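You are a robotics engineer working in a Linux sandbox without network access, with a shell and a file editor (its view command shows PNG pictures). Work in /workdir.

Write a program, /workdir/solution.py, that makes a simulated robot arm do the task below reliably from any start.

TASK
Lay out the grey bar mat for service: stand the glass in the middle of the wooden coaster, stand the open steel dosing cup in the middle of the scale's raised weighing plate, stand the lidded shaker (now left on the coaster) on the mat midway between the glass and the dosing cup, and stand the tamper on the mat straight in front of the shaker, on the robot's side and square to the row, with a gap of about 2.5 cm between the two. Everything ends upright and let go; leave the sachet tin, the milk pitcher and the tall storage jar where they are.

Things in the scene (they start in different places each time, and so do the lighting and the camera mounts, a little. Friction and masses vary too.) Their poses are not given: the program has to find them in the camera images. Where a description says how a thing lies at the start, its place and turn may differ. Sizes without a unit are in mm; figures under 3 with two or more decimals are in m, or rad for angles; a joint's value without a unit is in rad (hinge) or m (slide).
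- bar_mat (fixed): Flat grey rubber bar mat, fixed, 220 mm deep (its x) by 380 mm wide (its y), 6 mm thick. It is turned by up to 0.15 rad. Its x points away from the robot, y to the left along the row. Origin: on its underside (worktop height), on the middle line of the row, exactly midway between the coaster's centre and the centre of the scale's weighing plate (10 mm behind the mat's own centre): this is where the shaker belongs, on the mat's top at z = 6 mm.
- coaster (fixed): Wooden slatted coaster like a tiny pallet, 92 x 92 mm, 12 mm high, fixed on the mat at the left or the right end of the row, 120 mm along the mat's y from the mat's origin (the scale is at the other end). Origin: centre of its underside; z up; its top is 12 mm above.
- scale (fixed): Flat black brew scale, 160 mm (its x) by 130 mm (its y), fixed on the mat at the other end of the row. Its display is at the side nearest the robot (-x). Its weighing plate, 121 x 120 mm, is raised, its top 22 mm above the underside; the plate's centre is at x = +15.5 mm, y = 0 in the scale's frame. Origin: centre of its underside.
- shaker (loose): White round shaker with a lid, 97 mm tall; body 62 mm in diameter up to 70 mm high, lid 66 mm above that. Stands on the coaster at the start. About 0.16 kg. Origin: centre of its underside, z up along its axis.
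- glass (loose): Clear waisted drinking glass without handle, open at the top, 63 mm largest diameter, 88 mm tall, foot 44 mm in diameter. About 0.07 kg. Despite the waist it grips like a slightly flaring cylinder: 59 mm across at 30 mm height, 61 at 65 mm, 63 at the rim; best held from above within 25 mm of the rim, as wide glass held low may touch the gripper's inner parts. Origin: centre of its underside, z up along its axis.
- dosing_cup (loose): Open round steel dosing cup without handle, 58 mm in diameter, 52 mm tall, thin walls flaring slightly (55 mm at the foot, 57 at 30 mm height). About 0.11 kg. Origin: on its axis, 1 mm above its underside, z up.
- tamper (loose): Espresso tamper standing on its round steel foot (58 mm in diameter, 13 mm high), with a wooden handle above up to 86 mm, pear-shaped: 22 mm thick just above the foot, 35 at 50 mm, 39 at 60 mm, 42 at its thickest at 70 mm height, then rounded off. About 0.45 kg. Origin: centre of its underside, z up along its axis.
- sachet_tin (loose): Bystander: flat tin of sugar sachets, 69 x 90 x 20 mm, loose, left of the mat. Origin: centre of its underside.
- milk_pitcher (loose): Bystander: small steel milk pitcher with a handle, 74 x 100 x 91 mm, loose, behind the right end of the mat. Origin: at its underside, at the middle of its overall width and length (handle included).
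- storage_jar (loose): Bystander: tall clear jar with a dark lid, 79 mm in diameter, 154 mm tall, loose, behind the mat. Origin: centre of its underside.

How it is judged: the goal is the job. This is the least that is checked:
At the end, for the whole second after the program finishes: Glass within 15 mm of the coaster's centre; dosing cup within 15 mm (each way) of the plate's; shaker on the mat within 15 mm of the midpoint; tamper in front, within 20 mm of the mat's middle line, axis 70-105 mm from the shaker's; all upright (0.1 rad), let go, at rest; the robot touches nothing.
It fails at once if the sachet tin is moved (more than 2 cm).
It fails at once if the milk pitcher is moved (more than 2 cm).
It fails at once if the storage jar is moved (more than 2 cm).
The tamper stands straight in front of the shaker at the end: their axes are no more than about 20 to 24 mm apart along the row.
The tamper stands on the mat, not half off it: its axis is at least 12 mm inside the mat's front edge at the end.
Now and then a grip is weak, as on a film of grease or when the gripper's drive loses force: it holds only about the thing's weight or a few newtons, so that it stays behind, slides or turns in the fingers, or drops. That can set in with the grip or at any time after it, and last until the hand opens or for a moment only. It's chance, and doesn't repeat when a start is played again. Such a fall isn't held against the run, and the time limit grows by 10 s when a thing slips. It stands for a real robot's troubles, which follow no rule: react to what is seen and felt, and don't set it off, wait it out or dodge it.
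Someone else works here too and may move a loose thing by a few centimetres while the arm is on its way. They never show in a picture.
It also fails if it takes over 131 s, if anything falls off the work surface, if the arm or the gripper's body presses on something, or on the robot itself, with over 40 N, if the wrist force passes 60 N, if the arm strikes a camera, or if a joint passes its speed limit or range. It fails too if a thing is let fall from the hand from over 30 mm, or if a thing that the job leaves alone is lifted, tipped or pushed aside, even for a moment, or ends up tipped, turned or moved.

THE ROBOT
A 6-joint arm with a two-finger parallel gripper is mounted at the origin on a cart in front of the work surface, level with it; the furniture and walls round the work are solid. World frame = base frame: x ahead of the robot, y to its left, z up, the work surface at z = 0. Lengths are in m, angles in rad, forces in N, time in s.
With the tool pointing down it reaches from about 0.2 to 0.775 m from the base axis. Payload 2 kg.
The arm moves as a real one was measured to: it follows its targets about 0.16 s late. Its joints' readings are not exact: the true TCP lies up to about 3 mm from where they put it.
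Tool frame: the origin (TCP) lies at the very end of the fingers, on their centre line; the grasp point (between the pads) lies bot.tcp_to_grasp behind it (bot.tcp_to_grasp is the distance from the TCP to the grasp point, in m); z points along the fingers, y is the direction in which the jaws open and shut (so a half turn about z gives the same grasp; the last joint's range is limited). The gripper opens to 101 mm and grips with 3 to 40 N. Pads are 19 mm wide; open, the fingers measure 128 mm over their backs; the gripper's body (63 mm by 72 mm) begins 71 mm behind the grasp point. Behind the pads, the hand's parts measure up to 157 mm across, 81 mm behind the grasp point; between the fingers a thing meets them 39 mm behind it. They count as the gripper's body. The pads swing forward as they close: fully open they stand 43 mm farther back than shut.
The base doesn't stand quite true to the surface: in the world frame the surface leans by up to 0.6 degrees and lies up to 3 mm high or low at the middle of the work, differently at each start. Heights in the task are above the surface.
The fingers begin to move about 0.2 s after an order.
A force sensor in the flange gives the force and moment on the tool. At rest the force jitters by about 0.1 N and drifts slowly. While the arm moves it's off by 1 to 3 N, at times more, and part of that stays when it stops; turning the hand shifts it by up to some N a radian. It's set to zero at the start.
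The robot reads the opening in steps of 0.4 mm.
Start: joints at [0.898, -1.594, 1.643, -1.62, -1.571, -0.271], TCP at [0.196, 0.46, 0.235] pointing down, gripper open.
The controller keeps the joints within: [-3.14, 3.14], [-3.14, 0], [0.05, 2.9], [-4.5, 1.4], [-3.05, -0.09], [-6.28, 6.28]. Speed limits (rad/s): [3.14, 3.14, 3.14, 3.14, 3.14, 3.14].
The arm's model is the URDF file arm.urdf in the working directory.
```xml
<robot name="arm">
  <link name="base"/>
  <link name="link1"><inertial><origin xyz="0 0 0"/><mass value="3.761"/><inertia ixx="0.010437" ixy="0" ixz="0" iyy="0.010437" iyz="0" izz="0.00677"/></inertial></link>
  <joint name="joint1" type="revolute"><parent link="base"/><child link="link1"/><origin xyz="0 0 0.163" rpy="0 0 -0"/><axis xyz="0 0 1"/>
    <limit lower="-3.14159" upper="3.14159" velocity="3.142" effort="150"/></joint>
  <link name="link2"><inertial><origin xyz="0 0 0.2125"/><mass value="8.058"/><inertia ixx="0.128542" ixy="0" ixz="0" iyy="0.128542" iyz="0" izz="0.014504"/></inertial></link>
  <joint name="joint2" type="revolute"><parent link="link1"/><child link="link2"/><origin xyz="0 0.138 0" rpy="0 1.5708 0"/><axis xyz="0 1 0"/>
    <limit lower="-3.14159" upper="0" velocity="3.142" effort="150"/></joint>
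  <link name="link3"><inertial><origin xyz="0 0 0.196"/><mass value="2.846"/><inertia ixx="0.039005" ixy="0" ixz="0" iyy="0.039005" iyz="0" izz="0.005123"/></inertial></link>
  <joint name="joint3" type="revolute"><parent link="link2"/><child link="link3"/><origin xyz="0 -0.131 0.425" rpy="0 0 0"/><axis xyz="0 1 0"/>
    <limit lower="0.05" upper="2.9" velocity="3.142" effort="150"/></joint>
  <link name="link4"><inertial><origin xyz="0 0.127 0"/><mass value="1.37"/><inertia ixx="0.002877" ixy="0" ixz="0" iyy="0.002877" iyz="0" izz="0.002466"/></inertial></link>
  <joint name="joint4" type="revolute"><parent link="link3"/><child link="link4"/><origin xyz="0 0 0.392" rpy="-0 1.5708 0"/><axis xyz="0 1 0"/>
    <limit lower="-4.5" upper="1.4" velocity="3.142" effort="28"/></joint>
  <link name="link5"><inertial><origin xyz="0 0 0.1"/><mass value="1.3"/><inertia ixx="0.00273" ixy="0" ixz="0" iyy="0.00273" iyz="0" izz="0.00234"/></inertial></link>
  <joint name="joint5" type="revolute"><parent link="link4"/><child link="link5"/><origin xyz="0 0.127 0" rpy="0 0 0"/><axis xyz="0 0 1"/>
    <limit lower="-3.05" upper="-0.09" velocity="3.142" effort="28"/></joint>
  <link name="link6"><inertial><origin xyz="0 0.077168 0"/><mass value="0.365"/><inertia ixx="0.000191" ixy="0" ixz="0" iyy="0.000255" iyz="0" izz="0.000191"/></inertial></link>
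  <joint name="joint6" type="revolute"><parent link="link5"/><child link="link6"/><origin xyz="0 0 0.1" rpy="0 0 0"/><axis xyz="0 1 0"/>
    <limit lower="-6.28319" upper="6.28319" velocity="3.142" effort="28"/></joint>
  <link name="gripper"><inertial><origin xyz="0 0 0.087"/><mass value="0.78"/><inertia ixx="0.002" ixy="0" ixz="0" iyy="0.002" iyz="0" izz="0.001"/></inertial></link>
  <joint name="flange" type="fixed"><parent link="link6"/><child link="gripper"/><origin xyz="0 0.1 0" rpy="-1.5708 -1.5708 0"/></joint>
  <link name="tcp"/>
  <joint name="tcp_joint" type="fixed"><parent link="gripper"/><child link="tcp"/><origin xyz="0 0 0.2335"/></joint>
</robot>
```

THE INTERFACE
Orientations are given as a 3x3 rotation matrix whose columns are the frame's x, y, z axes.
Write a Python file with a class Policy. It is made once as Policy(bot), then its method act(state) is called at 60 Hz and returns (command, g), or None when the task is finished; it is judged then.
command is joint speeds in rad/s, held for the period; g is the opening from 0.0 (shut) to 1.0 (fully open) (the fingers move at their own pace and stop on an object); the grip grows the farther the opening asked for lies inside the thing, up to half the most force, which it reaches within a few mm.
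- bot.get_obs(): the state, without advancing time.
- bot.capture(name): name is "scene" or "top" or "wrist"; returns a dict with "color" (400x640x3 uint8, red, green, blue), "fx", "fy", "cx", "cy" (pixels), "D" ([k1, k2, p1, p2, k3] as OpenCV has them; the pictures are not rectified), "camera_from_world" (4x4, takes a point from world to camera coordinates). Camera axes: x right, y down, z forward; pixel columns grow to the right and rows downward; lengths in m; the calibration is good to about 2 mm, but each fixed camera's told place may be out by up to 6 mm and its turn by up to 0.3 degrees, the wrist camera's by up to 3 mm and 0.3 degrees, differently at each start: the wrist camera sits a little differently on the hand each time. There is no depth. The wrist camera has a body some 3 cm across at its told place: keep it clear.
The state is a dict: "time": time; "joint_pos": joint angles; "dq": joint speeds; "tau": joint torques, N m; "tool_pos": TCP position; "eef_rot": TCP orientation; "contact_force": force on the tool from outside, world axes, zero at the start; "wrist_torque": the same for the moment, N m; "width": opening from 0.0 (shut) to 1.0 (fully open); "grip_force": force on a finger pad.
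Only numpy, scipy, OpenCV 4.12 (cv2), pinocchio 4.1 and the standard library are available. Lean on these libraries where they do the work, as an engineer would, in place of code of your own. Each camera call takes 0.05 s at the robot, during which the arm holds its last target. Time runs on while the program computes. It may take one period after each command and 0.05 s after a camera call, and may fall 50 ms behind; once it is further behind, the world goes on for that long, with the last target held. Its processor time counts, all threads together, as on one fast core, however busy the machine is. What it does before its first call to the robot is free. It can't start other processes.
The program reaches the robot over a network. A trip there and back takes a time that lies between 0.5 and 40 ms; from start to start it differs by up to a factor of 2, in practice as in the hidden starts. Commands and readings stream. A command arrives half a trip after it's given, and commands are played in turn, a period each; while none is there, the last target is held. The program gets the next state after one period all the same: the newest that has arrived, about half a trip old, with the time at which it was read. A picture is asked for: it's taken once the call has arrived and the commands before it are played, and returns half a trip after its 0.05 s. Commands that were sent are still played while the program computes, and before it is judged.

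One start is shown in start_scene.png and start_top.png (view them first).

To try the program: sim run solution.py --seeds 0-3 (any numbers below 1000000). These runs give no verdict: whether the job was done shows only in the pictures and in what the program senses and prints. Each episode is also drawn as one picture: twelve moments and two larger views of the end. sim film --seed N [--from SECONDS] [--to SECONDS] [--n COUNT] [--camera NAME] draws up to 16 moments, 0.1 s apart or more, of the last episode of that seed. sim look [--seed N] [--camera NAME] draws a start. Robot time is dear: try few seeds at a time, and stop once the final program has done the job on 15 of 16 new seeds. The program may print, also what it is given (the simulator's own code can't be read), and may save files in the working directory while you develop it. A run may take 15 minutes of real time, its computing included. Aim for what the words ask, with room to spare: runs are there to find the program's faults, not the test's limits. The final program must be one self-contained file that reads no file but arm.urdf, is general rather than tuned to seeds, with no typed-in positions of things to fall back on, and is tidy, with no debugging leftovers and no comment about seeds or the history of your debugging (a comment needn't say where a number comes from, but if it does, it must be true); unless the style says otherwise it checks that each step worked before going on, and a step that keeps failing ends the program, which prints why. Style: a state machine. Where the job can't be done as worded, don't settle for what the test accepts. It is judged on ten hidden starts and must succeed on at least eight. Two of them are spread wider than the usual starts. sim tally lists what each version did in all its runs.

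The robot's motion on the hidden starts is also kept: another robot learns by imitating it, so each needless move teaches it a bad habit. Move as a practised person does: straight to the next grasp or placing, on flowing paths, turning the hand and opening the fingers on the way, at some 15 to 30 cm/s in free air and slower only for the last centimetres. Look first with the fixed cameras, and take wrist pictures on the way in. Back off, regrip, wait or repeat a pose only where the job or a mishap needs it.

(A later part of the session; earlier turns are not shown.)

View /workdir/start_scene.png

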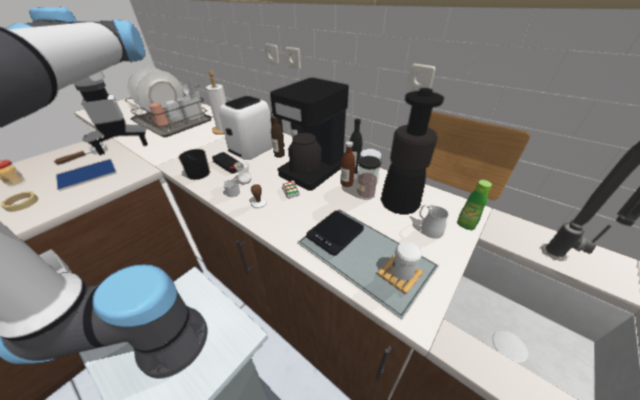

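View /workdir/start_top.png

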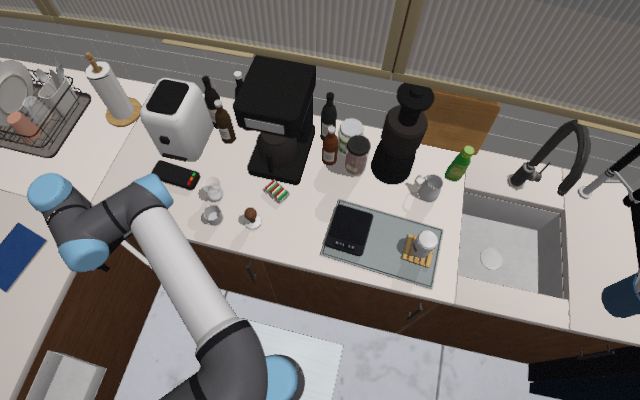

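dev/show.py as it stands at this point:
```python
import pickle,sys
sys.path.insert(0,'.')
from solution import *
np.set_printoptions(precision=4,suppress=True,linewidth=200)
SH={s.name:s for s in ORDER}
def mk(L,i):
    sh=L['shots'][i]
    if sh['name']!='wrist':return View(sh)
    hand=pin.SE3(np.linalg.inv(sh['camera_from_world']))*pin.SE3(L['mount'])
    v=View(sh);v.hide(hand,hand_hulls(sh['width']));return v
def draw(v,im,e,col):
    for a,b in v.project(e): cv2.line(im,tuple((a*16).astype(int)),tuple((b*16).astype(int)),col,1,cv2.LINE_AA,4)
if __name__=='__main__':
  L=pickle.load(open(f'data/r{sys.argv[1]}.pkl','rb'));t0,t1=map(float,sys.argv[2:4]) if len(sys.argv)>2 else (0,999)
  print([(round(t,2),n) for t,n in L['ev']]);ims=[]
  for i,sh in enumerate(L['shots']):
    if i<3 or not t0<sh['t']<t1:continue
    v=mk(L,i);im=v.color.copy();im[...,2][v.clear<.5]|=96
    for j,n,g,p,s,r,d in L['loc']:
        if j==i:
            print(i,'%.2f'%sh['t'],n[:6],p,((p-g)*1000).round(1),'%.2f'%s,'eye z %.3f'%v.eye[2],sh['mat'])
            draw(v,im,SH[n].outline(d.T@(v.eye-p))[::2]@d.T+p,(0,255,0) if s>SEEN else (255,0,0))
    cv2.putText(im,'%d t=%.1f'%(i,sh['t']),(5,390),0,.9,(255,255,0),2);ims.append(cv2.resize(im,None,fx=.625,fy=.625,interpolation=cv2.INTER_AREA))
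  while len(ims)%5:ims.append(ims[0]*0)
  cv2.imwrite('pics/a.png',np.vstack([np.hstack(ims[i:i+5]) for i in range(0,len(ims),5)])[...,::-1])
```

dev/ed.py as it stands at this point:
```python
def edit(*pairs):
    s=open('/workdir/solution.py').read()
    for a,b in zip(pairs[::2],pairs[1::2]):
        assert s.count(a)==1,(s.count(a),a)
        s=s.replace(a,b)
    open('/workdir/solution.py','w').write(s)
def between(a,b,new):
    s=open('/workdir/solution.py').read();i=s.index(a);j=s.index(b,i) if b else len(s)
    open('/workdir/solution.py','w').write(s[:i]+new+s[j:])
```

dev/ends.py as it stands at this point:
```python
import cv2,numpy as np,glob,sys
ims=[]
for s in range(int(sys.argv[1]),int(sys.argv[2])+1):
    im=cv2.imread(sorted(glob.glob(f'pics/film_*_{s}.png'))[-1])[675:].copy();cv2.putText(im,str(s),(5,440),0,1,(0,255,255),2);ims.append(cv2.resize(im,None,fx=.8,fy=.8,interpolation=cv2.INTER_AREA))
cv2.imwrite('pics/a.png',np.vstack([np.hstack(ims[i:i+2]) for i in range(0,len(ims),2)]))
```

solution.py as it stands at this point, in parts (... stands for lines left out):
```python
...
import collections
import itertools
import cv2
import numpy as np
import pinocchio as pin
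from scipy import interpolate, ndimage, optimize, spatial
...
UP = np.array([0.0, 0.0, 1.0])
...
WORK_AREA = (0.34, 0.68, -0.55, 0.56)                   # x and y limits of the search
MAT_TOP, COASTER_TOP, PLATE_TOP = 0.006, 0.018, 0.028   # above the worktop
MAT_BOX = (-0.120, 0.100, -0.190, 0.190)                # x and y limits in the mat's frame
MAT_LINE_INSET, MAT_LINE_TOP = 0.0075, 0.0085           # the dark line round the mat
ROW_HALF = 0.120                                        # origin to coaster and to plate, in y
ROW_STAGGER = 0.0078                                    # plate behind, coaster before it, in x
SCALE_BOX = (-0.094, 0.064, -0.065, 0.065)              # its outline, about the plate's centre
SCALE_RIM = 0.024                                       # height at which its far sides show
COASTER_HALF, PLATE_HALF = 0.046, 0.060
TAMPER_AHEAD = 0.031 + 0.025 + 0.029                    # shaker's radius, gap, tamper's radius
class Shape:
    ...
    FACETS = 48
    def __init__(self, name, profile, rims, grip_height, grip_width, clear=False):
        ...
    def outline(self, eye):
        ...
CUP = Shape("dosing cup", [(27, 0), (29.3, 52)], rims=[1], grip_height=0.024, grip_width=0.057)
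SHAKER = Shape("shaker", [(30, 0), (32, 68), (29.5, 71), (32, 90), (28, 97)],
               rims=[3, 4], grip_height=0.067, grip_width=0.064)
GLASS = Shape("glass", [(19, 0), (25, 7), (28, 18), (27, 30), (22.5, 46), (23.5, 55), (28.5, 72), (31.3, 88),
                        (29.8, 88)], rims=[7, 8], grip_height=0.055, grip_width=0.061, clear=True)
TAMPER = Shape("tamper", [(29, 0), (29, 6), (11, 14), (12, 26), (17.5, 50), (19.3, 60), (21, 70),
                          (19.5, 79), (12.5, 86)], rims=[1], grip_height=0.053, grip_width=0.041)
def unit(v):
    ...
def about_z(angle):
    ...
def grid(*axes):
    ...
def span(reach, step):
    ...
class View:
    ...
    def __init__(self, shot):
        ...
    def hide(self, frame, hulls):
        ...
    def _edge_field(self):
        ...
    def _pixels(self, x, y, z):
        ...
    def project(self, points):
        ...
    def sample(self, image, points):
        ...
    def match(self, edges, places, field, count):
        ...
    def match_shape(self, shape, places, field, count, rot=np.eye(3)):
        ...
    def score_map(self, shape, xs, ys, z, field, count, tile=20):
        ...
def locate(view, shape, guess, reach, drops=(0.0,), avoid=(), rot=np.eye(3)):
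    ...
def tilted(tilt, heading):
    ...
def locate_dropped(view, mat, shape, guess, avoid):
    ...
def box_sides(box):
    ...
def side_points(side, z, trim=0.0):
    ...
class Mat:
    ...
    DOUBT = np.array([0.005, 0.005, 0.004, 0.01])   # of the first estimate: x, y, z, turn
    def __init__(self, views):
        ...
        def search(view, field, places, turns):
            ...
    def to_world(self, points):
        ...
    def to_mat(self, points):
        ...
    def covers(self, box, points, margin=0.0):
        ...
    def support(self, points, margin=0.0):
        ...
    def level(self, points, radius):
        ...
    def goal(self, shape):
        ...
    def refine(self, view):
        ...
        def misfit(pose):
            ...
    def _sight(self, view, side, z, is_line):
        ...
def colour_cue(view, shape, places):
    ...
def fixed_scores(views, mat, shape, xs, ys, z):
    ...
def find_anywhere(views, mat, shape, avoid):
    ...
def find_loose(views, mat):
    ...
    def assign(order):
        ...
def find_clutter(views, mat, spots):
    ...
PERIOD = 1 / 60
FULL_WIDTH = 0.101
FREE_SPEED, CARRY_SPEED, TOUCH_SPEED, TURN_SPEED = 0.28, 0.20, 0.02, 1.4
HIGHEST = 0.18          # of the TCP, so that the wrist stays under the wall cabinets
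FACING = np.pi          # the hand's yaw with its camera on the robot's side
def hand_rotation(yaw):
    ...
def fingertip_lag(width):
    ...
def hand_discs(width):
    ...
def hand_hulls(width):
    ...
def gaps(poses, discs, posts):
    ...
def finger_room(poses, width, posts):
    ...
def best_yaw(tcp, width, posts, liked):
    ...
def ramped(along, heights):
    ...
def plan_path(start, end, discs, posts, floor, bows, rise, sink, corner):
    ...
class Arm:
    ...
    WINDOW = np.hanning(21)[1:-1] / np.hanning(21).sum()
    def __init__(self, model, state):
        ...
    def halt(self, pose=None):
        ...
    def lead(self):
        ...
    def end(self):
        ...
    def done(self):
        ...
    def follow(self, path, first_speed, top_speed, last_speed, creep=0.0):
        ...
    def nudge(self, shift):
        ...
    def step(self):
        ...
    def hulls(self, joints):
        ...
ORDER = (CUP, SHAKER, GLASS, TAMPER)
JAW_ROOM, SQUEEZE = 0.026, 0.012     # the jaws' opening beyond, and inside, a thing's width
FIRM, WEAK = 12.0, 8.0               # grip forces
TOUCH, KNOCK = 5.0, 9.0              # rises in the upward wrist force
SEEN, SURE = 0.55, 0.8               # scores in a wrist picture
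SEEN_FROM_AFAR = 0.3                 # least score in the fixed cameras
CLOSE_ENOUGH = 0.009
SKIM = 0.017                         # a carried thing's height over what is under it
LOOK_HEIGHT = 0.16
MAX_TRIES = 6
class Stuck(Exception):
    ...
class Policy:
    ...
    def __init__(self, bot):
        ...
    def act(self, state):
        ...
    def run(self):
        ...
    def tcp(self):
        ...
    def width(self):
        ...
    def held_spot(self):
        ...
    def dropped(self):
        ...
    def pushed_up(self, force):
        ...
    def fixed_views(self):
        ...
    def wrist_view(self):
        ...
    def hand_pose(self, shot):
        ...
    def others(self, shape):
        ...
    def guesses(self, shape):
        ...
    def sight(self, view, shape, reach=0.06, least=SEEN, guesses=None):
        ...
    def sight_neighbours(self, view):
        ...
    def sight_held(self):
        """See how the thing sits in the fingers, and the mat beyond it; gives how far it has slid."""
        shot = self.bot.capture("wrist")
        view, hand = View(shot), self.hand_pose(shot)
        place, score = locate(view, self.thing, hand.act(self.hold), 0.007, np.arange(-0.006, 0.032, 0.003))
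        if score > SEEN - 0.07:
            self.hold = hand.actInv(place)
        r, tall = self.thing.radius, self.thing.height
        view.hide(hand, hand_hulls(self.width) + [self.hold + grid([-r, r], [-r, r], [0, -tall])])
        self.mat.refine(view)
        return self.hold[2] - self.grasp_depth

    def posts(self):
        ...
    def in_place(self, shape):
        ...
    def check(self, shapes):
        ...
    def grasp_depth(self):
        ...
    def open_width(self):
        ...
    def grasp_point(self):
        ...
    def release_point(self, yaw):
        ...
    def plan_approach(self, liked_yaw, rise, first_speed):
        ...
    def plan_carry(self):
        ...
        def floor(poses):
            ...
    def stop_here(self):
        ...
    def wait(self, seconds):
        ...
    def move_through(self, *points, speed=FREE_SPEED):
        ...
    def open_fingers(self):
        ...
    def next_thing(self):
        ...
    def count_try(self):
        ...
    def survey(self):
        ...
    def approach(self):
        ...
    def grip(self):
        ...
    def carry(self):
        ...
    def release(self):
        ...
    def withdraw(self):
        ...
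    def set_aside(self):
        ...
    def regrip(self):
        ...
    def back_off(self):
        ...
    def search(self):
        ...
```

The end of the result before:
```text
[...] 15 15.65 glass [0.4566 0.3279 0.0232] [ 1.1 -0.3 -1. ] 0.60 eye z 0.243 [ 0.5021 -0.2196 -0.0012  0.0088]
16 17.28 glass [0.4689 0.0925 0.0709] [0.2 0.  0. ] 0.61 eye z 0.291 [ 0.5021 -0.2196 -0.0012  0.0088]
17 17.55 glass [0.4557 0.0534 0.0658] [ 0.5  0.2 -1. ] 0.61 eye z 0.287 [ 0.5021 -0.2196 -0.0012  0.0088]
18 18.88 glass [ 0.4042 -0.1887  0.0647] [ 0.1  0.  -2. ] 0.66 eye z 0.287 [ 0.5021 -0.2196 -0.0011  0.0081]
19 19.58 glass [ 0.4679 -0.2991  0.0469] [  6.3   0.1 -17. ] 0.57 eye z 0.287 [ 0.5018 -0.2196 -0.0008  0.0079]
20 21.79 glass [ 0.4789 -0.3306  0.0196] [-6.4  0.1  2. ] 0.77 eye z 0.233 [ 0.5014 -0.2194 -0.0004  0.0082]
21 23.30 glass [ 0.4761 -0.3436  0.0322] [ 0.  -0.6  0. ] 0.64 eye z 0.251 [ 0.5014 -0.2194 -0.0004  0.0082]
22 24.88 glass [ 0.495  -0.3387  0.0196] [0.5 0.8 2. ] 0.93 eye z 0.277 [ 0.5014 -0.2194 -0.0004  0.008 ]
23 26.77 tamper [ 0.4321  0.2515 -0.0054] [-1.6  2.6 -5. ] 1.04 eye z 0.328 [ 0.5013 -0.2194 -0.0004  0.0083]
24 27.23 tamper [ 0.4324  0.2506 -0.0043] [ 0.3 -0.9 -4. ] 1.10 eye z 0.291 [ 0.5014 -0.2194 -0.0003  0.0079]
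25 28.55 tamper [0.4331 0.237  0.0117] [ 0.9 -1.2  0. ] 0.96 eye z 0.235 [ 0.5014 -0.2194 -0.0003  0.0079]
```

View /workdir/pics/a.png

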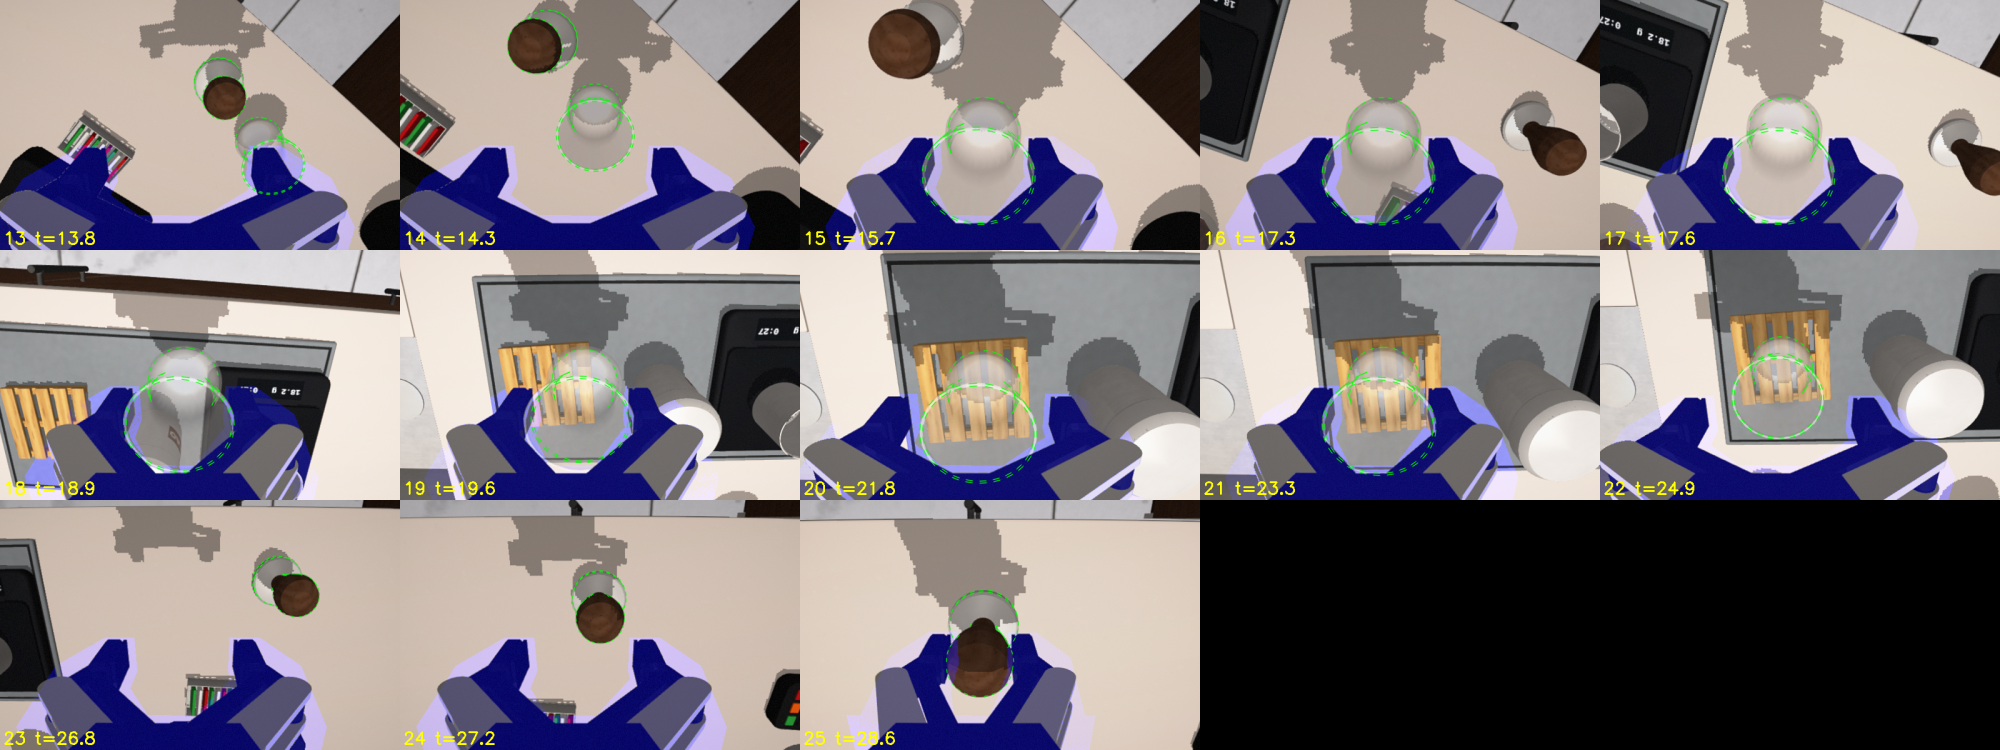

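```bash
cd /workdir; cat > dev/t25.py <<'E'
import sys,glob;sys.path.insert(0,'dev')
from show import *
for f in sorted(glob.glob('data/r*.pkl')):
    L=pickle.load(open(f,'rb'));T=np.array([s[0]['time'] for s in L['st']])
    for l in L['loc']:
        if len(l)<7 or l[5]!=.007:continue
        i,n,g,p,s=l[:5];sh=L['shots'][i];v=View(sh)
        p,s=locate(v,SH[n],g,.007,np.arange(-.006,.032,.003));p0,s0=locate(v,SH[n],g,.003)
        st=L['st'][np.searchsorted(T,sh['t'])][0]
        if abs(p-g)[2]>.0045 or np.hypot(*(p-g)[:2])>.004:print(f,i,'%.1f'%sh['t'],n[:5],((p-g)*1e3).round(1),'%.2f'%s,((p0-g)*1e3).round(1),'%.2f'%s0,'grip %.1f'%st['grip_force'],[e for t,e in L['ev'] if 0<=t-sh['t']<.15])
E
python3 dev/t25.py
```

```text
data/r10.pkl 6 3.7 dosin [-2.6 -1.4  7. ] 1.05 [-0.1 -2.7 -1. ] 0.85 grip 21.3 []
data/r10.pkl 7 5.4 dosin [-1.2  0.1  5. ] 1.08 [-1.3  0.1  5. ] 1.08 grip 21.3 ['set_aside']
data/r11.pkl 8 5.7 dosin [-1.   0.5  5. ] 1.24 [-1.1  0.4  5. ] 1.26 grip 21.3 ['set_aside']
data/r12.pkl 30 32.6 tampe [ -1.6  -8.5 -14. ] 0.74 [-0.9 -4.6  0. ] 0.58 grip 20.0 ['set_aside']
data/r14.pkl 28 28.0 tampe [  0.6  -0.4 -10. ] 1.01 [-1.5 -0.9 -1. ] 0.69 grip 21.1 []
data/r14.pkl 34 32.9 tampe [  3.1  -0.3 -13. ] 0.89 [ 1.1 -0.8 -5. ] 0.60 grip 22.5 ['set_aside']
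data/r15.pkl 30 31.0 tampe [ 0.8 -4.2  2. ] 0.88 [ 0.8 -4.2  2. ] 0.88 grip 20.2 []
data/r2.pkl 22 21.7 glass [-1.8  2.   9. ] 0.73 [-1.6  1.8  8. ] 0.67 grip 21.9 []
data/r2.pkl 27 28.0 tampe [  0.9  -0.5 -15. ] 1.02 [-1.4  0.7 -4. ] 0.66 grip 14.2 ['set_aside']
data/r203.pkl 5 3.8 dosin [-1.  -0.2  5. ] 0.97 [-1.3 -0.   6. ] 0.97 grip 21.3 []
data/r203.pkl 21 25.5 tampe [  1.2  -0.4 -11. ] 1.01 [-1.6 -0.9  0. ] 0.73 grip 21.5 ['set_aside']
data/r204.pkl 5 4.0 dosin [-2.9 -0.   9. ] 0.94 [-1.7 -2.   3. ] 0.84 grip 21.2 []
data/r205.pkl 6 7.0 dosin [ 2.5 -0.  -7. ] 0.93 [ 0.8 -0.9 -1. ] 0.95 grip 21.3 []
data/r205.pkl 7 7.6 dosin [-1.6 -0.8  6. ] 0.98 [-1.6 -0.8  6. ] 0.98 grip 21.3 []
data/r206.pkl 6 4.3 dosin [-1.2 -0.9  5. ] 1.00 [-0.5 -0.9  3. ] 0.96 grip 21.3 []
data/r207.pkl 15 15.6 glass [ 2.8 -3.5 -6. ] 0.60 [ 2.9 -3.6 -6. ] 0.59 grip 22.5 []
data/r3.pkl 20 19.5 glass [-4.4  0.7 11. ] 0.75 [-3.4  0.5  8. ] 0.70 grip 21.9 []
data/r4.pkl 7 5.0 dosin [-1.1  0.8  5. ] 1.10 [-1.1  0.8  5. ] 1.10 grip 21.3 []
data/r407.pkl 19 19.6 glass [  6.3   0.1 -17. ] 0.57 [-0.2  0.   0. ] 0.58 grip 9.6 ['set_aside']
data/r5.pkl 7 6.5 dosin [-1.8  0.4  6. ] 0.88 [0.7 0.9 0. ] 0.79 grip 21.3 []
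data/r5.pkl 8 7.0 dosin [-1.6  0.   6. ] 0.99 [-1.7  0.   6. ] 0.98 grip 21.3 []
data/r6.pkl 6 3.8 dosin [-0.7  0.8  5. ] 1.05 [-0.7  0.8  5. ] 1.05 grip 21.7 []
data/r6.pkl 7 6.5 dosin [-1.6  0.4  6. ] 1.12 [-1.6  0.4  6. ] 1.12 grip 21.8 []
data/r6.pkl 8 7.1 dosin [-1.3  0.1  5. ] 1.09 [-1.3  0.1  5. ] 1.08 grip 21.8 []
data/r7.pkl 6 4.0 dosin [-2.4 -0.3  7. ] 1.04 [-2.4 -0.3  7. ] 1.04 grip 21.3 []
data/r7.pkl 7 5.0 dosin [-1.3 -0.1  5. ] 1.15 [-1.2 -0.2  5. ] 1.15 grip 21.3 []
data/r7.pkl 18 18.4 glass [-3.8  0.3  9. ] 0.64 [-2.  -0.4  4. ] 0.57 grip 14.9 []
data/r7.pkl 19 18.9 glass [-2.9  0.4  6. ] 0.64 [-3.1  0.3  6. ] 0.69 grip 14.9 []
data/r7.pkl 26 27.4 tampe [ 0.5 -0.1 -5. ] 0.71 [-0.4  0.4 -2. ] 0.66 grip 23.0 []
data/r8.pkl 6 3.9 dosin [-2.4 -0.4  8. ] 1.15 [-2.4 -0.4  8. ] 1.15 grip 21.3 []
data/r8.pkl 11 9.2 dosin [-0.6 -1.7  7. ] 1.07 [-0.6 -1.7  7. ] 1.07 grip 21.3 []
data/r9.pkl 11 8.5 dosin [-2.4  0.6  9. ] 0.91 [-2.2  0.6  8. ] 0.92 grip 21.3 []
data/r9.pkl 22 18.4 glass [-1.9  0.8  7. ] 0.73 [ 0.8 -0.3  1. ] 0.62 grip 21.9 []
```

```bash
cd /workdir/dev && python3 - <<'E'
from ed import *
edit('''        place, score = locate(view, self.thing, hand.act(self.hold), 0.007, np.arange(-0.006, 0.032, 0.003))
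''','''        stayed = locate(view, self.thing, hand.act(self.hold), 0.002)
        slid = locate(view, self.thing, hand.act(self.hold), 0.007, np.arange(-0.006, 0.032, 0.003))
        place, score = slid if slid[1] > stayed[1] + 0.1 else stayed
''')
E
cd ..; sed -i 's/g,.003)/g,.002)/' dev/t25.py; python3 dev/t25.py | grep -E "glass|tampe"; sim run solution.py --seeds 500-507
```

```text
data/r12.pkl 30 32.6 tampe [ -1.6  -8.5 -14. ] 0.74 [-1.6  2.1  0. ] 0.40 grip 20.0 ['set_aside']
data/r14.pkl 28 28.0 tampe [  0.6  -0.4 -10. ] 1.01 [-1.5 -0.9 -1. ] 0.69 grip 21.1 []
data/r14.pkl 34 32.9 tampe [  3.1  -0.3 -13. ] 0.89 [ 1.1 -0.8 -5. ] 0.60 grip 22.5 ['set_aside']
data/r15.pkl 30 31.0 tampe [ 0.8 -4.2  2. ] 0.88 [ 1.  -3.3  2. ] 0.79 grip 20.2 []
data/r2.pkl 22 21.7 glass [-1.8  2.   9. ] 0.73 [-1.5  1.8  8. ] 0.69 grip 21.9 []
data/r2.pkl 27 28.0 tampe [  0.9  -0.5 -15. ] 1.02 [-1.4  0.7 -4. ] 0.66 grip 14.2 ['set_aside']
data/r203.pkl 21 25.5 tampe [  1.2  -0.4 -11. ] 1.01 [-1.6 -0.9  0. ] 0.73 grip 21.5 ['set_aside']
data/r207.pkl 15 15.6 glass [ 2.8 -3.5 -6. ] 0.60 [ 2.9 -3.5 -6. ] 0.58 grip 22.5 []
data/r3.pkl 20 19.5 glass [-4.4  0.7 11. ] 0.75 [-3.4  0.5  8. ] 0.70 grip 21.9 []
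data/r407.pkl 19 19.6 glass [  6.3   0.1 -17. ] 0.57 [-0.2  0.   0. ] 0.58 grip 9.6 ['set_aside']
data/r7.pkl 18 18.4 glass [-3.8  0.3  9. ] 0.64 [-2.  -0.4  4. ] 0.57 grip 14.9 []
data/r7.pkl 19 18.9 glass [-2.9  0.4  6. ] 0.64 [-3.1  0.3  6. ] 0.69 grip 14.9 []
data/r7.pkl 26 27.4 tampe [ 0.5 -0.1 -5. ] 0.71 [-0.4  0.4 -2. ] 0.66 grip 23.0 []
data/r9.pkl 22 18.4 glass [-1.9  0.8  7. ] 0.73 [ 0.8 -0.3  1. ] 0.62 grip 21.9 []
seed 500: ran (26.6 s, 0.29 s of it while the program computed)
  peaks (forces smoothed over 0.04 s; joint_speed as a share of its limit): {'wrist_N': 17.94, 'joint_speed': 0.43}; upsets: ['glass was moved 22 mm at 4.2 s']
  printed:
    The mat is laid out.
seed 501: ran (28.93 s, 0.4 s of it while the program computed)
  peaks (forces smoothed over 0.04 s; joint_speed as a share of its limit): {'wrist_N': 20.36, 'joint_speed': 0.59}
  printed:
    The mat is laid out.
seed 502: ran (28.92 s, 0.23 s of it while the program computed)
  peaks (forces smoothed over 0.04 s; joint_speed as a share of its limit): {'wrist_N': 22.29, 'joint_speed': 0.55}; upsets: ['glass was moved 20 mm at 1.5 s']
  printed:
    The mat is laid out.
seed 503: ran (32.3 s, 0.33 s of it while the program computed)
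  peaks (forces smoothed over 0.04 s; joint_speed as a share of its limit): {'wrist_N': 19.93, 'joint_speed': 0.52}
  printed:
    The mat is laid out.
seed 504: ran (27.26 s, 0.38 s of it while the program computed)
  peaks (forces smoothed over 0.04 s; joint_speed as a share of its limit): {'wrist_N': 21.81, 'joint_speed': 0.54}
  printed:
    The mat is laid out.
seed 505: ran (29.68 s, 0.5 s of it while the program computed)
  peaks (forces smoothed over 0.04 s; joint_speed as a share of its limit): {'wrist_N': 18.35, 'joint_speed': 0.51}
  printed:
    The mat is laid out.
seed 506: ran (29.75 s, 0.29 s of it while the program computed)
  peaks (forces smoothed over 0.04 s; joint_speed as a share of its limit): {'wrist_N': 20.22, 'joint_speed': 0.49}; upsets: ['glass was moved 34 mm at 2.0 s']
  printed:
    The grip on the dosing cup has gone weak.
    The mat is laid out.
seed 507: ran (28.7 s, 0.52 s of it while the program computed)
  peaks (forces smoothed over 0.04 s; joint_speed as a share of its limit): {'wrist_N': 18.87, 'joint_speed': 0.57}
  printed:
    The mat is laid out.
seed 500 drawn, picture: /workdir/pics/film_117_500.png
seed 501 drawn, picture: /workdir/pics/film_117_501.png
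seed 502 drawn, picture: /workdir/pics/film_117_502.png
seed 503 drawn, picture: /workdir/pics/film_117_503.png
seed 504 drawn, picture: /workdir/pics/film_117_504.png
seed 505 drawn, picture: /workdir/pics/film_117_505.png
seed 506 drawn, picture: /workdir/pics/film_117_506.png
seed 507 drawn, picture: /workdir/pics/film_117_507.png
8 run
```

```bash
cd /workdir; python3 dev/ends.py 500 507
```

View /workdir/pics/a.png

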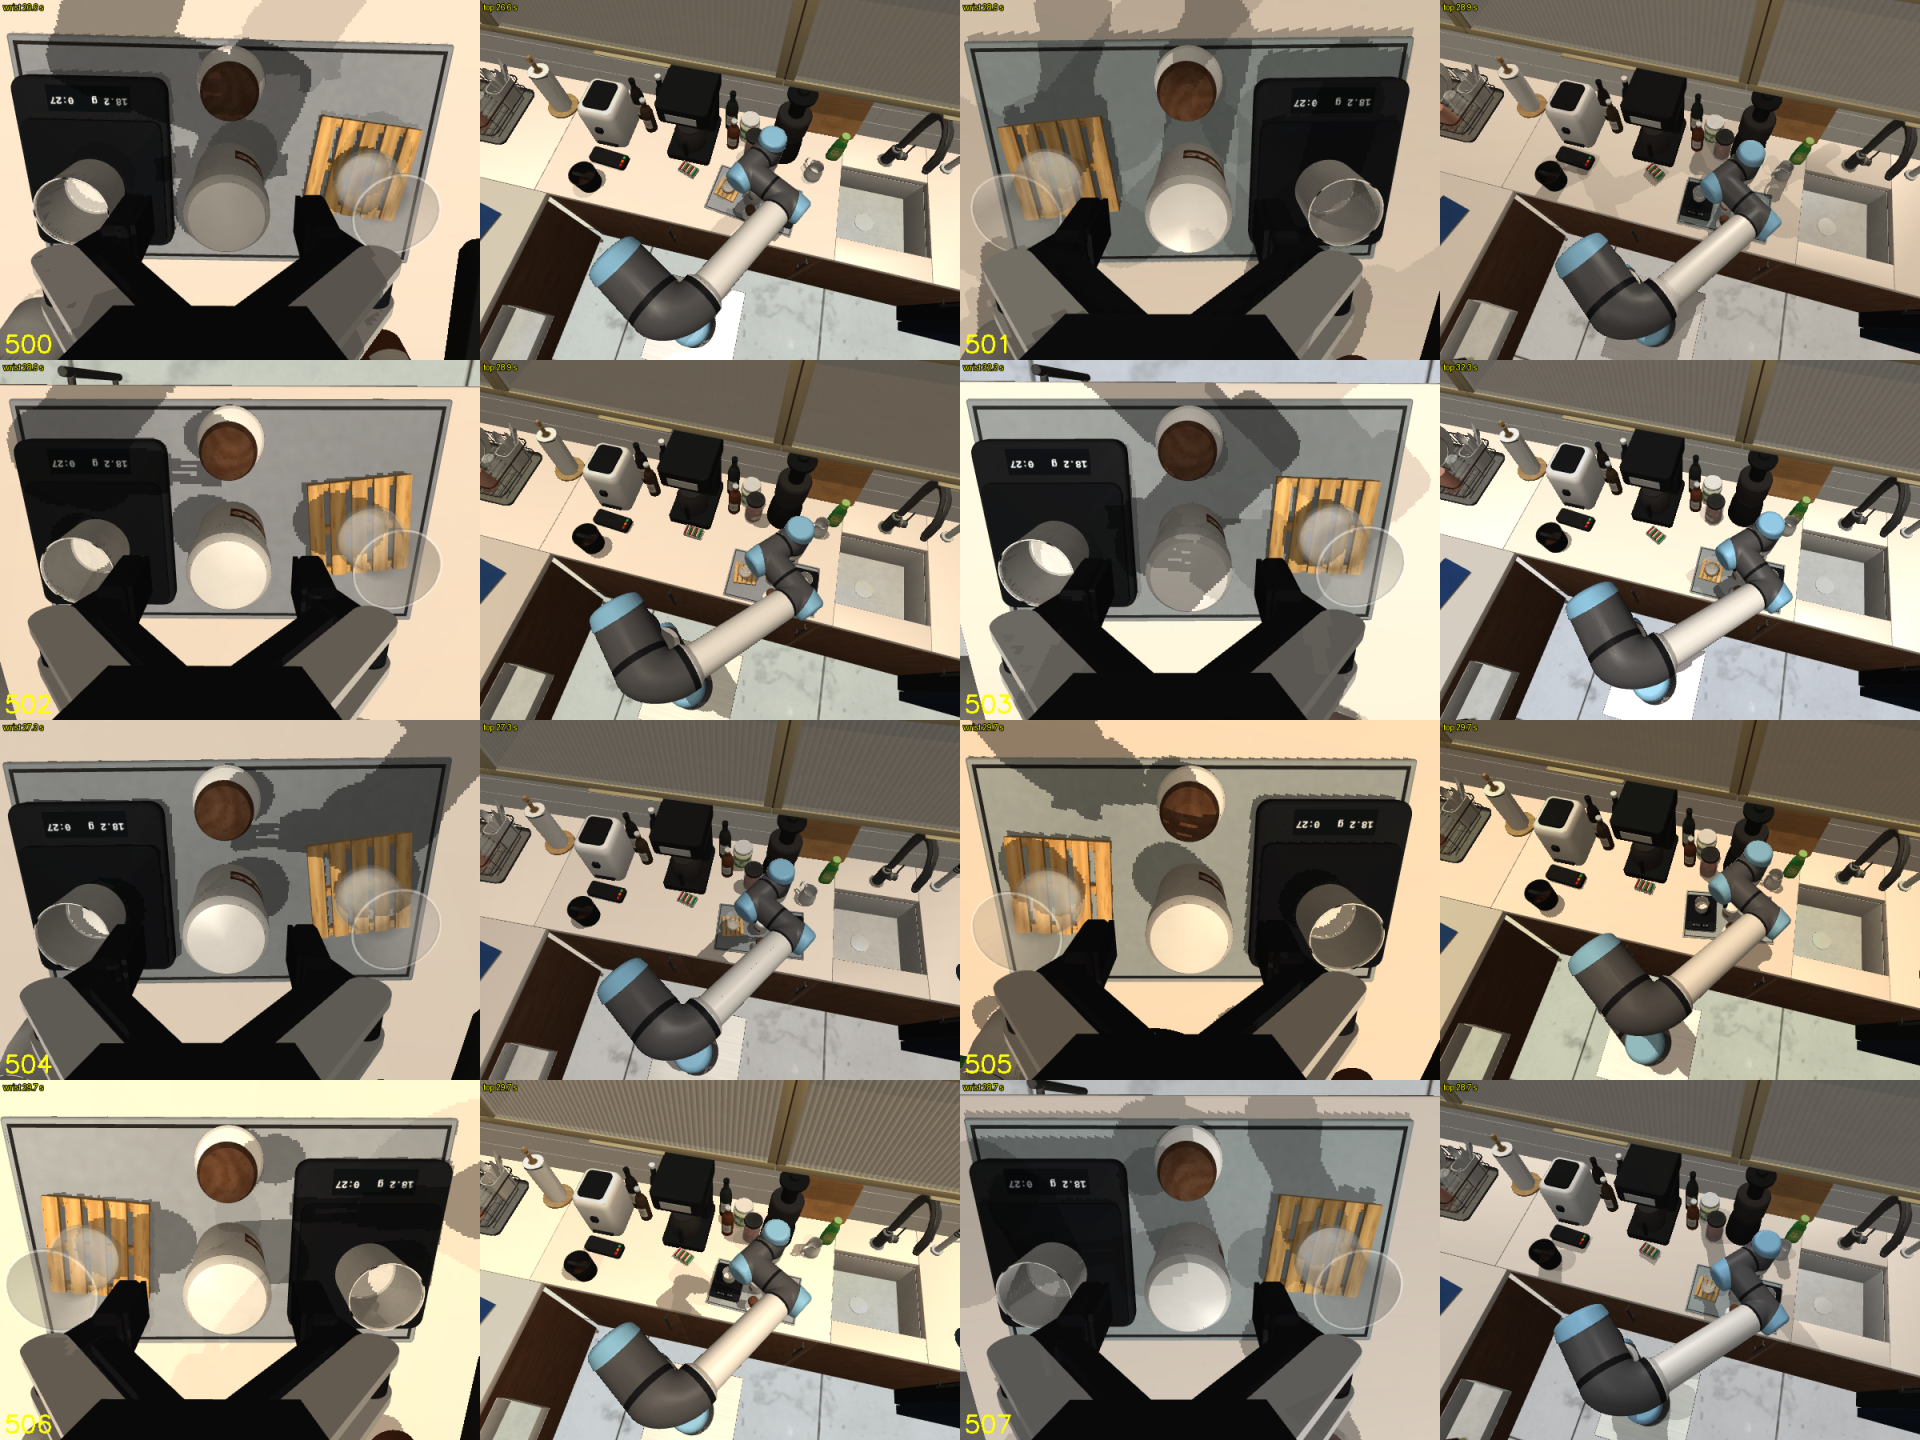

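```bash
cd /workdir; sim run solution.py --seeds 508-515 | grep -v drawn; python3 dev/ends.py 508 515
```

View /workdir/pics/a.png

```text
seed 508: ran (34.01 s, 0.31 s of it while the program computed)
  peaks (forces smoothed over 0.04 s; joint_speed as a share of its limit): {'wrist_N': 20.8, 'joint_speed': 0.57}; upsets: ['glass was moved 34 mm at 2.2 s']
  printed:
    The dosing cup is not seen standing in its place.
    The mat is laid out.
seed 509: ran (28.12 s, 0.38 s of it while the program computed)
  peaks (forces smoothed over 0.04 s; joint_speed as a share of its limit): {'wrist_N': 19.98, 'joint_speed': 0.6}
  printed:
    The mat is laid out.
seed 510: ran (29.07 s, 0.27 s of it while the program computed)
  peaks (forces smoothed over 0.04 s; joint_speed as a share of its limit): {'wrist_N': 20.13, 'joint_speed': 0.57}
  printed:
    The mat is laid out.
seed 511: ran (28.0 s, 0.46 s of it while the program computed)
  peaks (forces smoothed over 0.04 s; joint_speed as a share of its limit): {'wrist_N': 22.84, 'joint_speed': 0.57}
  printed:
    The mat is laid out.
seed 512: ran (28.12 s, 0.61 s of it while the program computed)
  peaks (forces smoothed over 0.04 s; joint_speed as a share of its limit): {'wrist_N': 20.6, 'joint_speed': 0.53}
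  printed:
    The glass is not under the hand.
    The mat is laid out.
seed 513: ran (30.07 s, 0.46 s of it while the program computed)
  peaks (forces smoothed over 0.04 s; joint_speed as a share of its limit): {'wrist_N': 21.66, 'joint_speed': 0.57}; upsets: ['glass was moved 31 mm at 1.8 s']
  printed:
    The mat is laid out.
seed 514: ran (28.98 s, 0.29 s of it while the program computed)
  peaks (forces smoothed over 0.04 s; joint_speed as a share of its limit): {'wrist_N': 19.76, 'joint_speed': 0.59}
  printed:
    The mat is laid out.
seed 515: ran (28.04 s, 0.26 s of it while the program computed)
  peaks (forces smoothed over 0.04 s; joint_speed as a share of its limit): {'wrist_N': 18.34, 'joint_speed': 0.61}
  printed:
    The mat is laid out.
8 run
```

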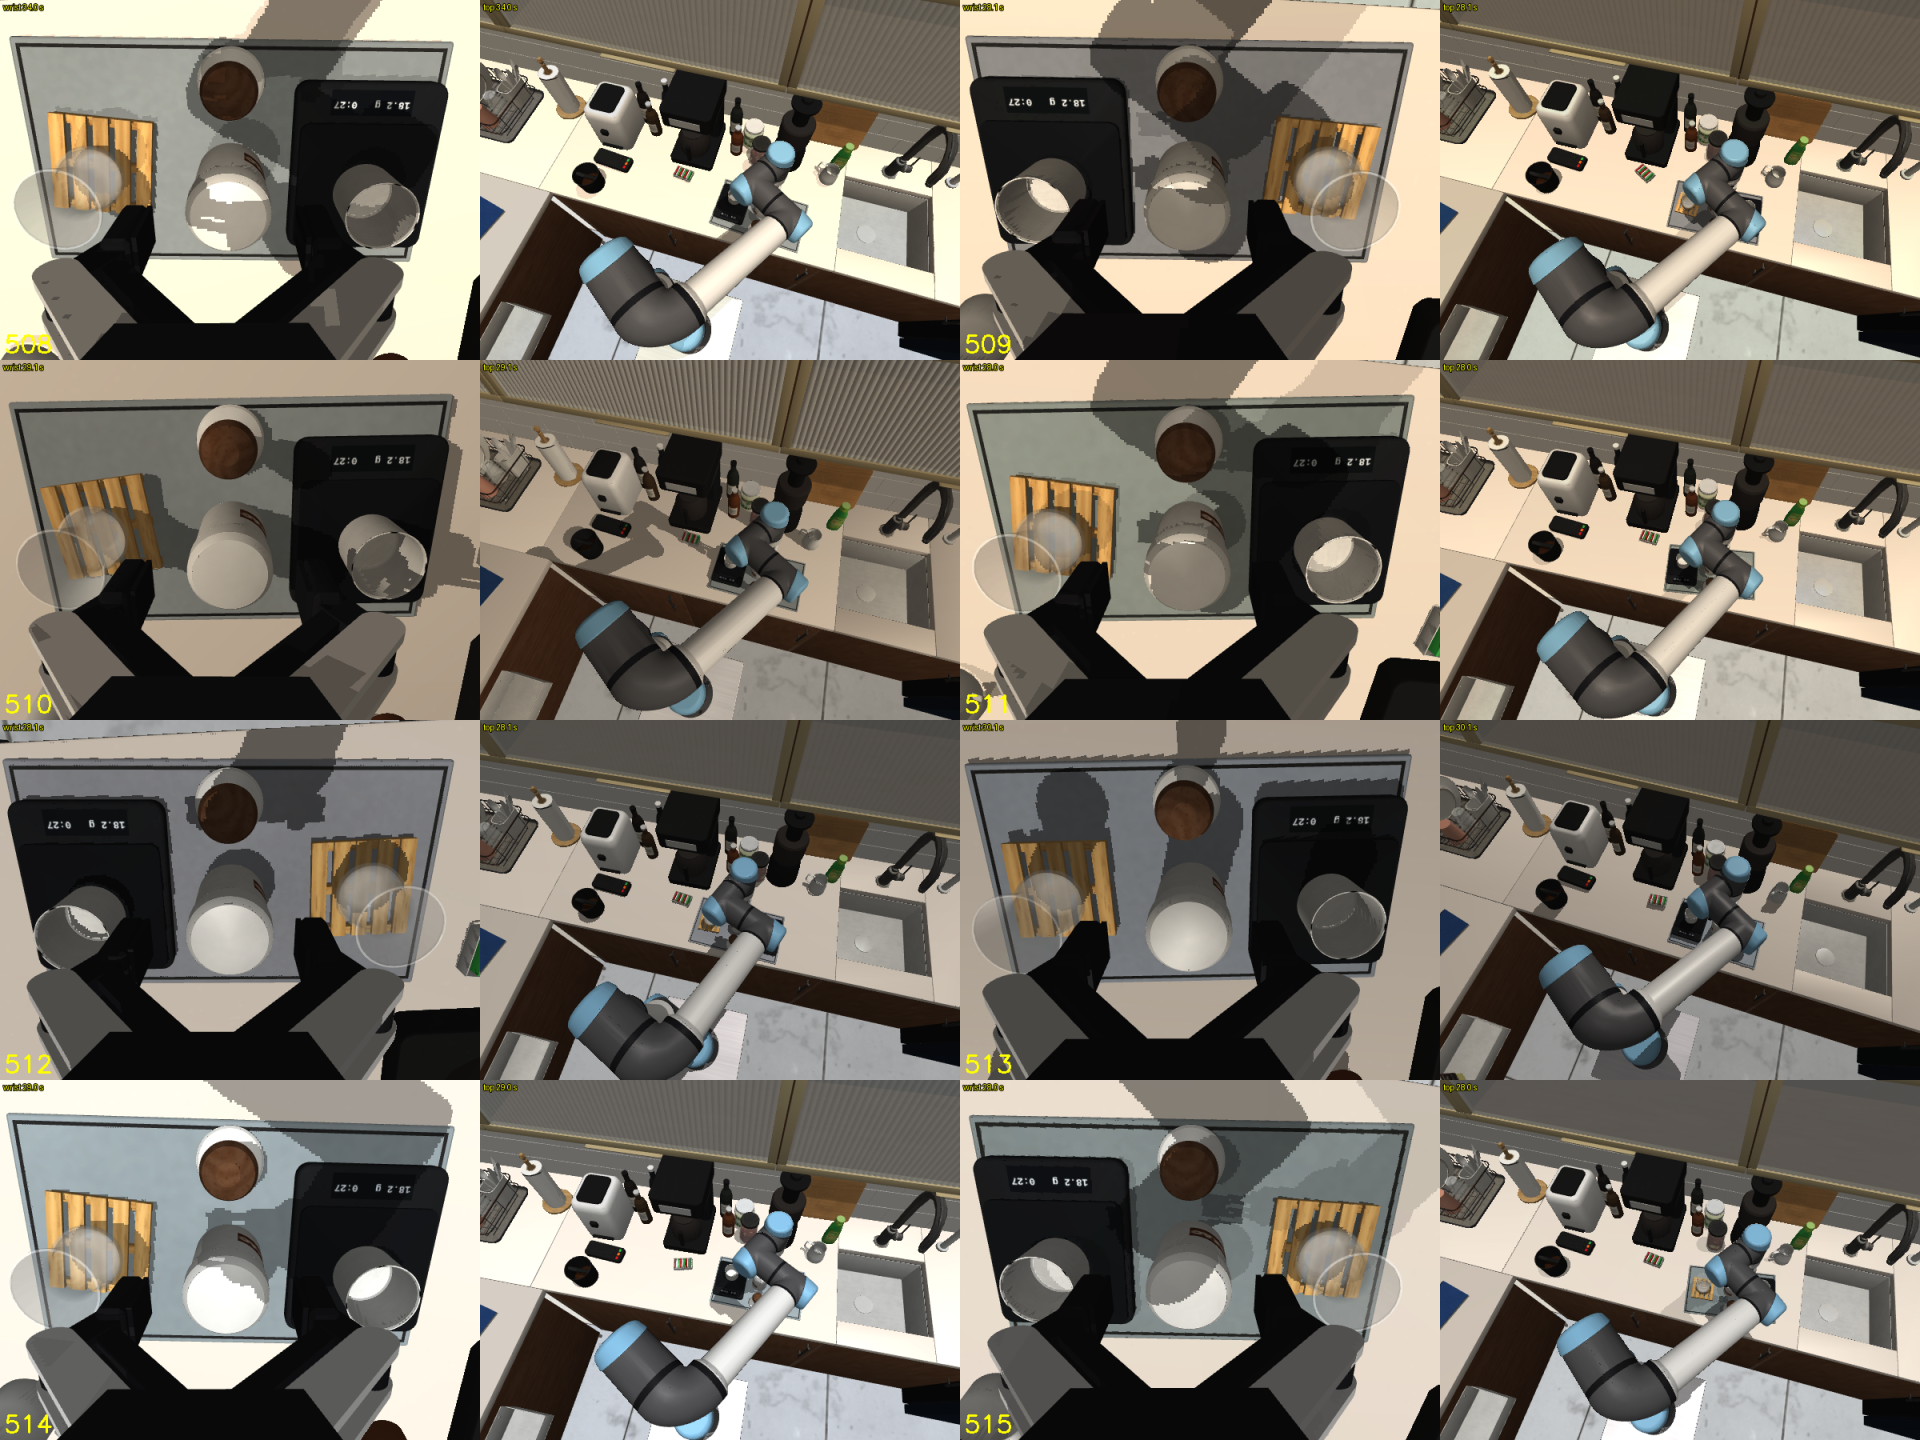

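```bash
cd /workdir; a=$(sim film --seed 508 --from 5 --to 13 --n 16 --camera wrist | grep -o '/workdir.*png'); b=$(sim film --seed 512 --from 11 --to 17 --n 16 --camera wrist| grep -o '/workdir.*png'); python3 -c "
import cv2,numpy as np
cv2.imwrite('pics/a.png',cv2.resize(np.hstack([cv2.imread('$a'),cv2.imread('$b')]),None,fx=.83,fy=.83))"; grep -n -i -E "seed|debug|pickle|open\(|todo:" solution.py; awk 'length>112' solution.py; sim tally | tail -8
```

View /workdir/pics/a.png

```text
version 7, dev/dbg.py: 4 runs, on seeds 8-11; peak wrist force 47 N, highest fall 36 mm, largest shift of a thing to be left alone 0 mm
version 8, dev/dbg.py: 4 runs, on seeds 12-15; peak wrist force 30 N, highest fall 83 mm, largest shift of a thing to be left alone 0 mm
version 9, dev/dbg.py: 8 runs, on seeds 200-207; peak wrist force 27 N, highest fall 0 mm, largest shift of a thing to be left alone 0 mm
version 10, solution.py: 8 runs, on seeds 300-307; peak wrist force 28 N, highest fall 0 mm, largest shift of a thing to be left alone 0 mm
version 11, dev/dbg.py: 1 runs, on seeds 301; peak wrist force 28 N, highest fall 0 mm, largest shift of a thing to be left alone 0 mm
version 12, solution.py: 9 runs, on seeds 301,400-407; peak wrist force 25 N, highest fall 0 mm, largest shift of a thing to be left alone 0 mm
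version 13, dev/dbg.py: 1 runs, on seeds 407; peak wrist force 21 N, highest fall 0 mm, largest shift of a thing to be left alone 0 mm
version 14, solution.py as it stands: 16 runs, on seeds 500-515; peak wrist force 23 N, highest fall 0 mm, largest shift of a thing to be left alone 0 mm
```

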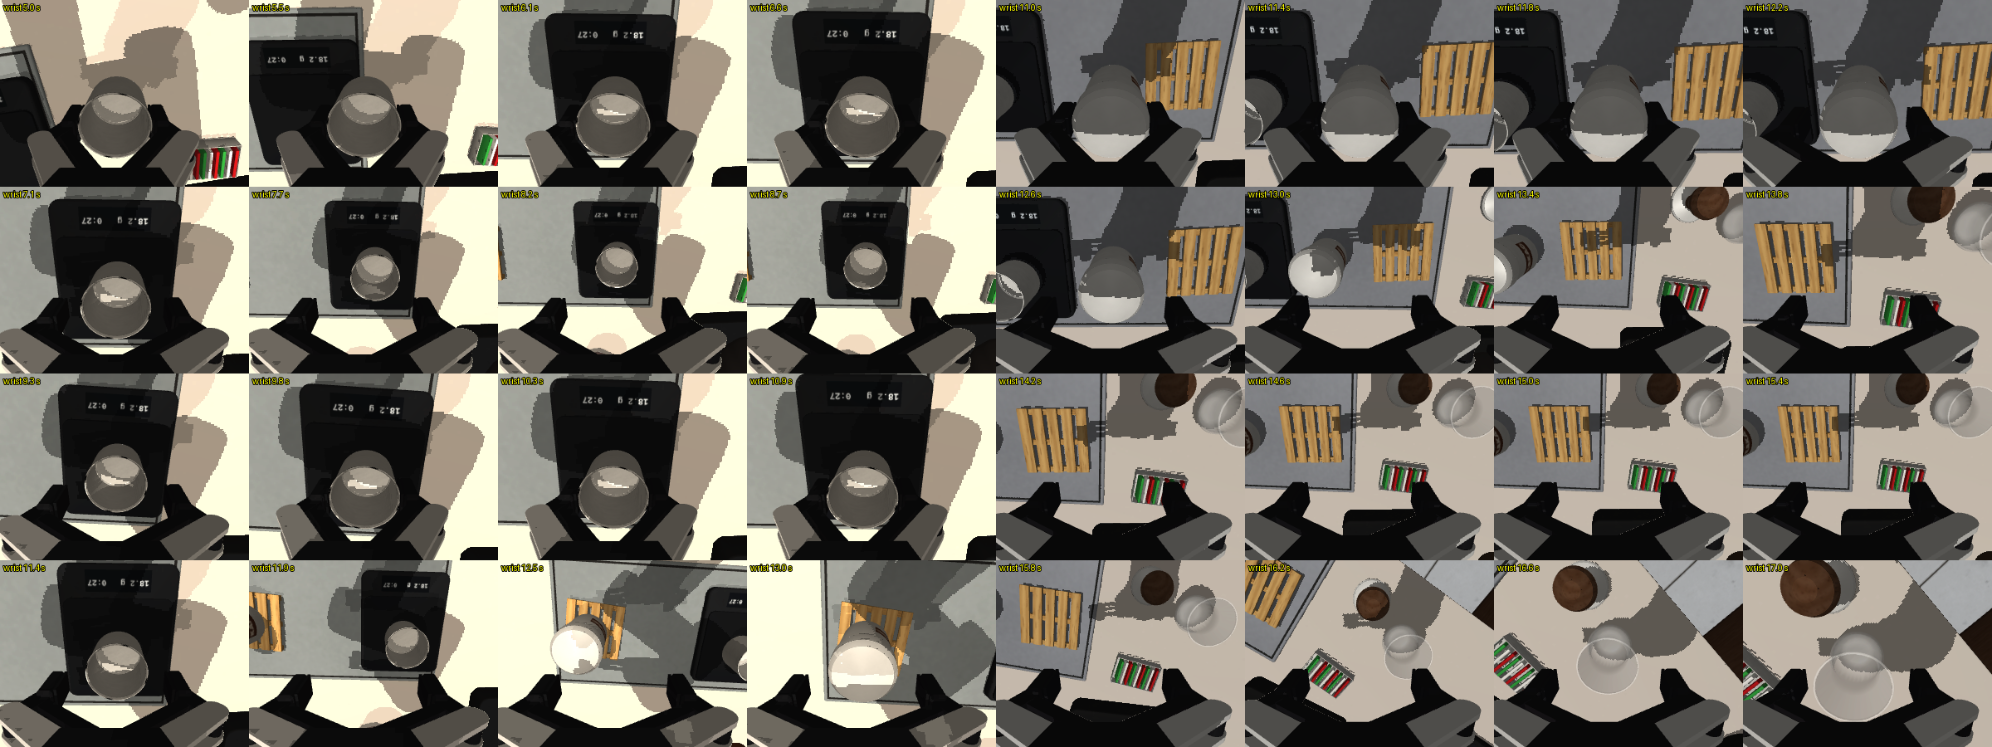

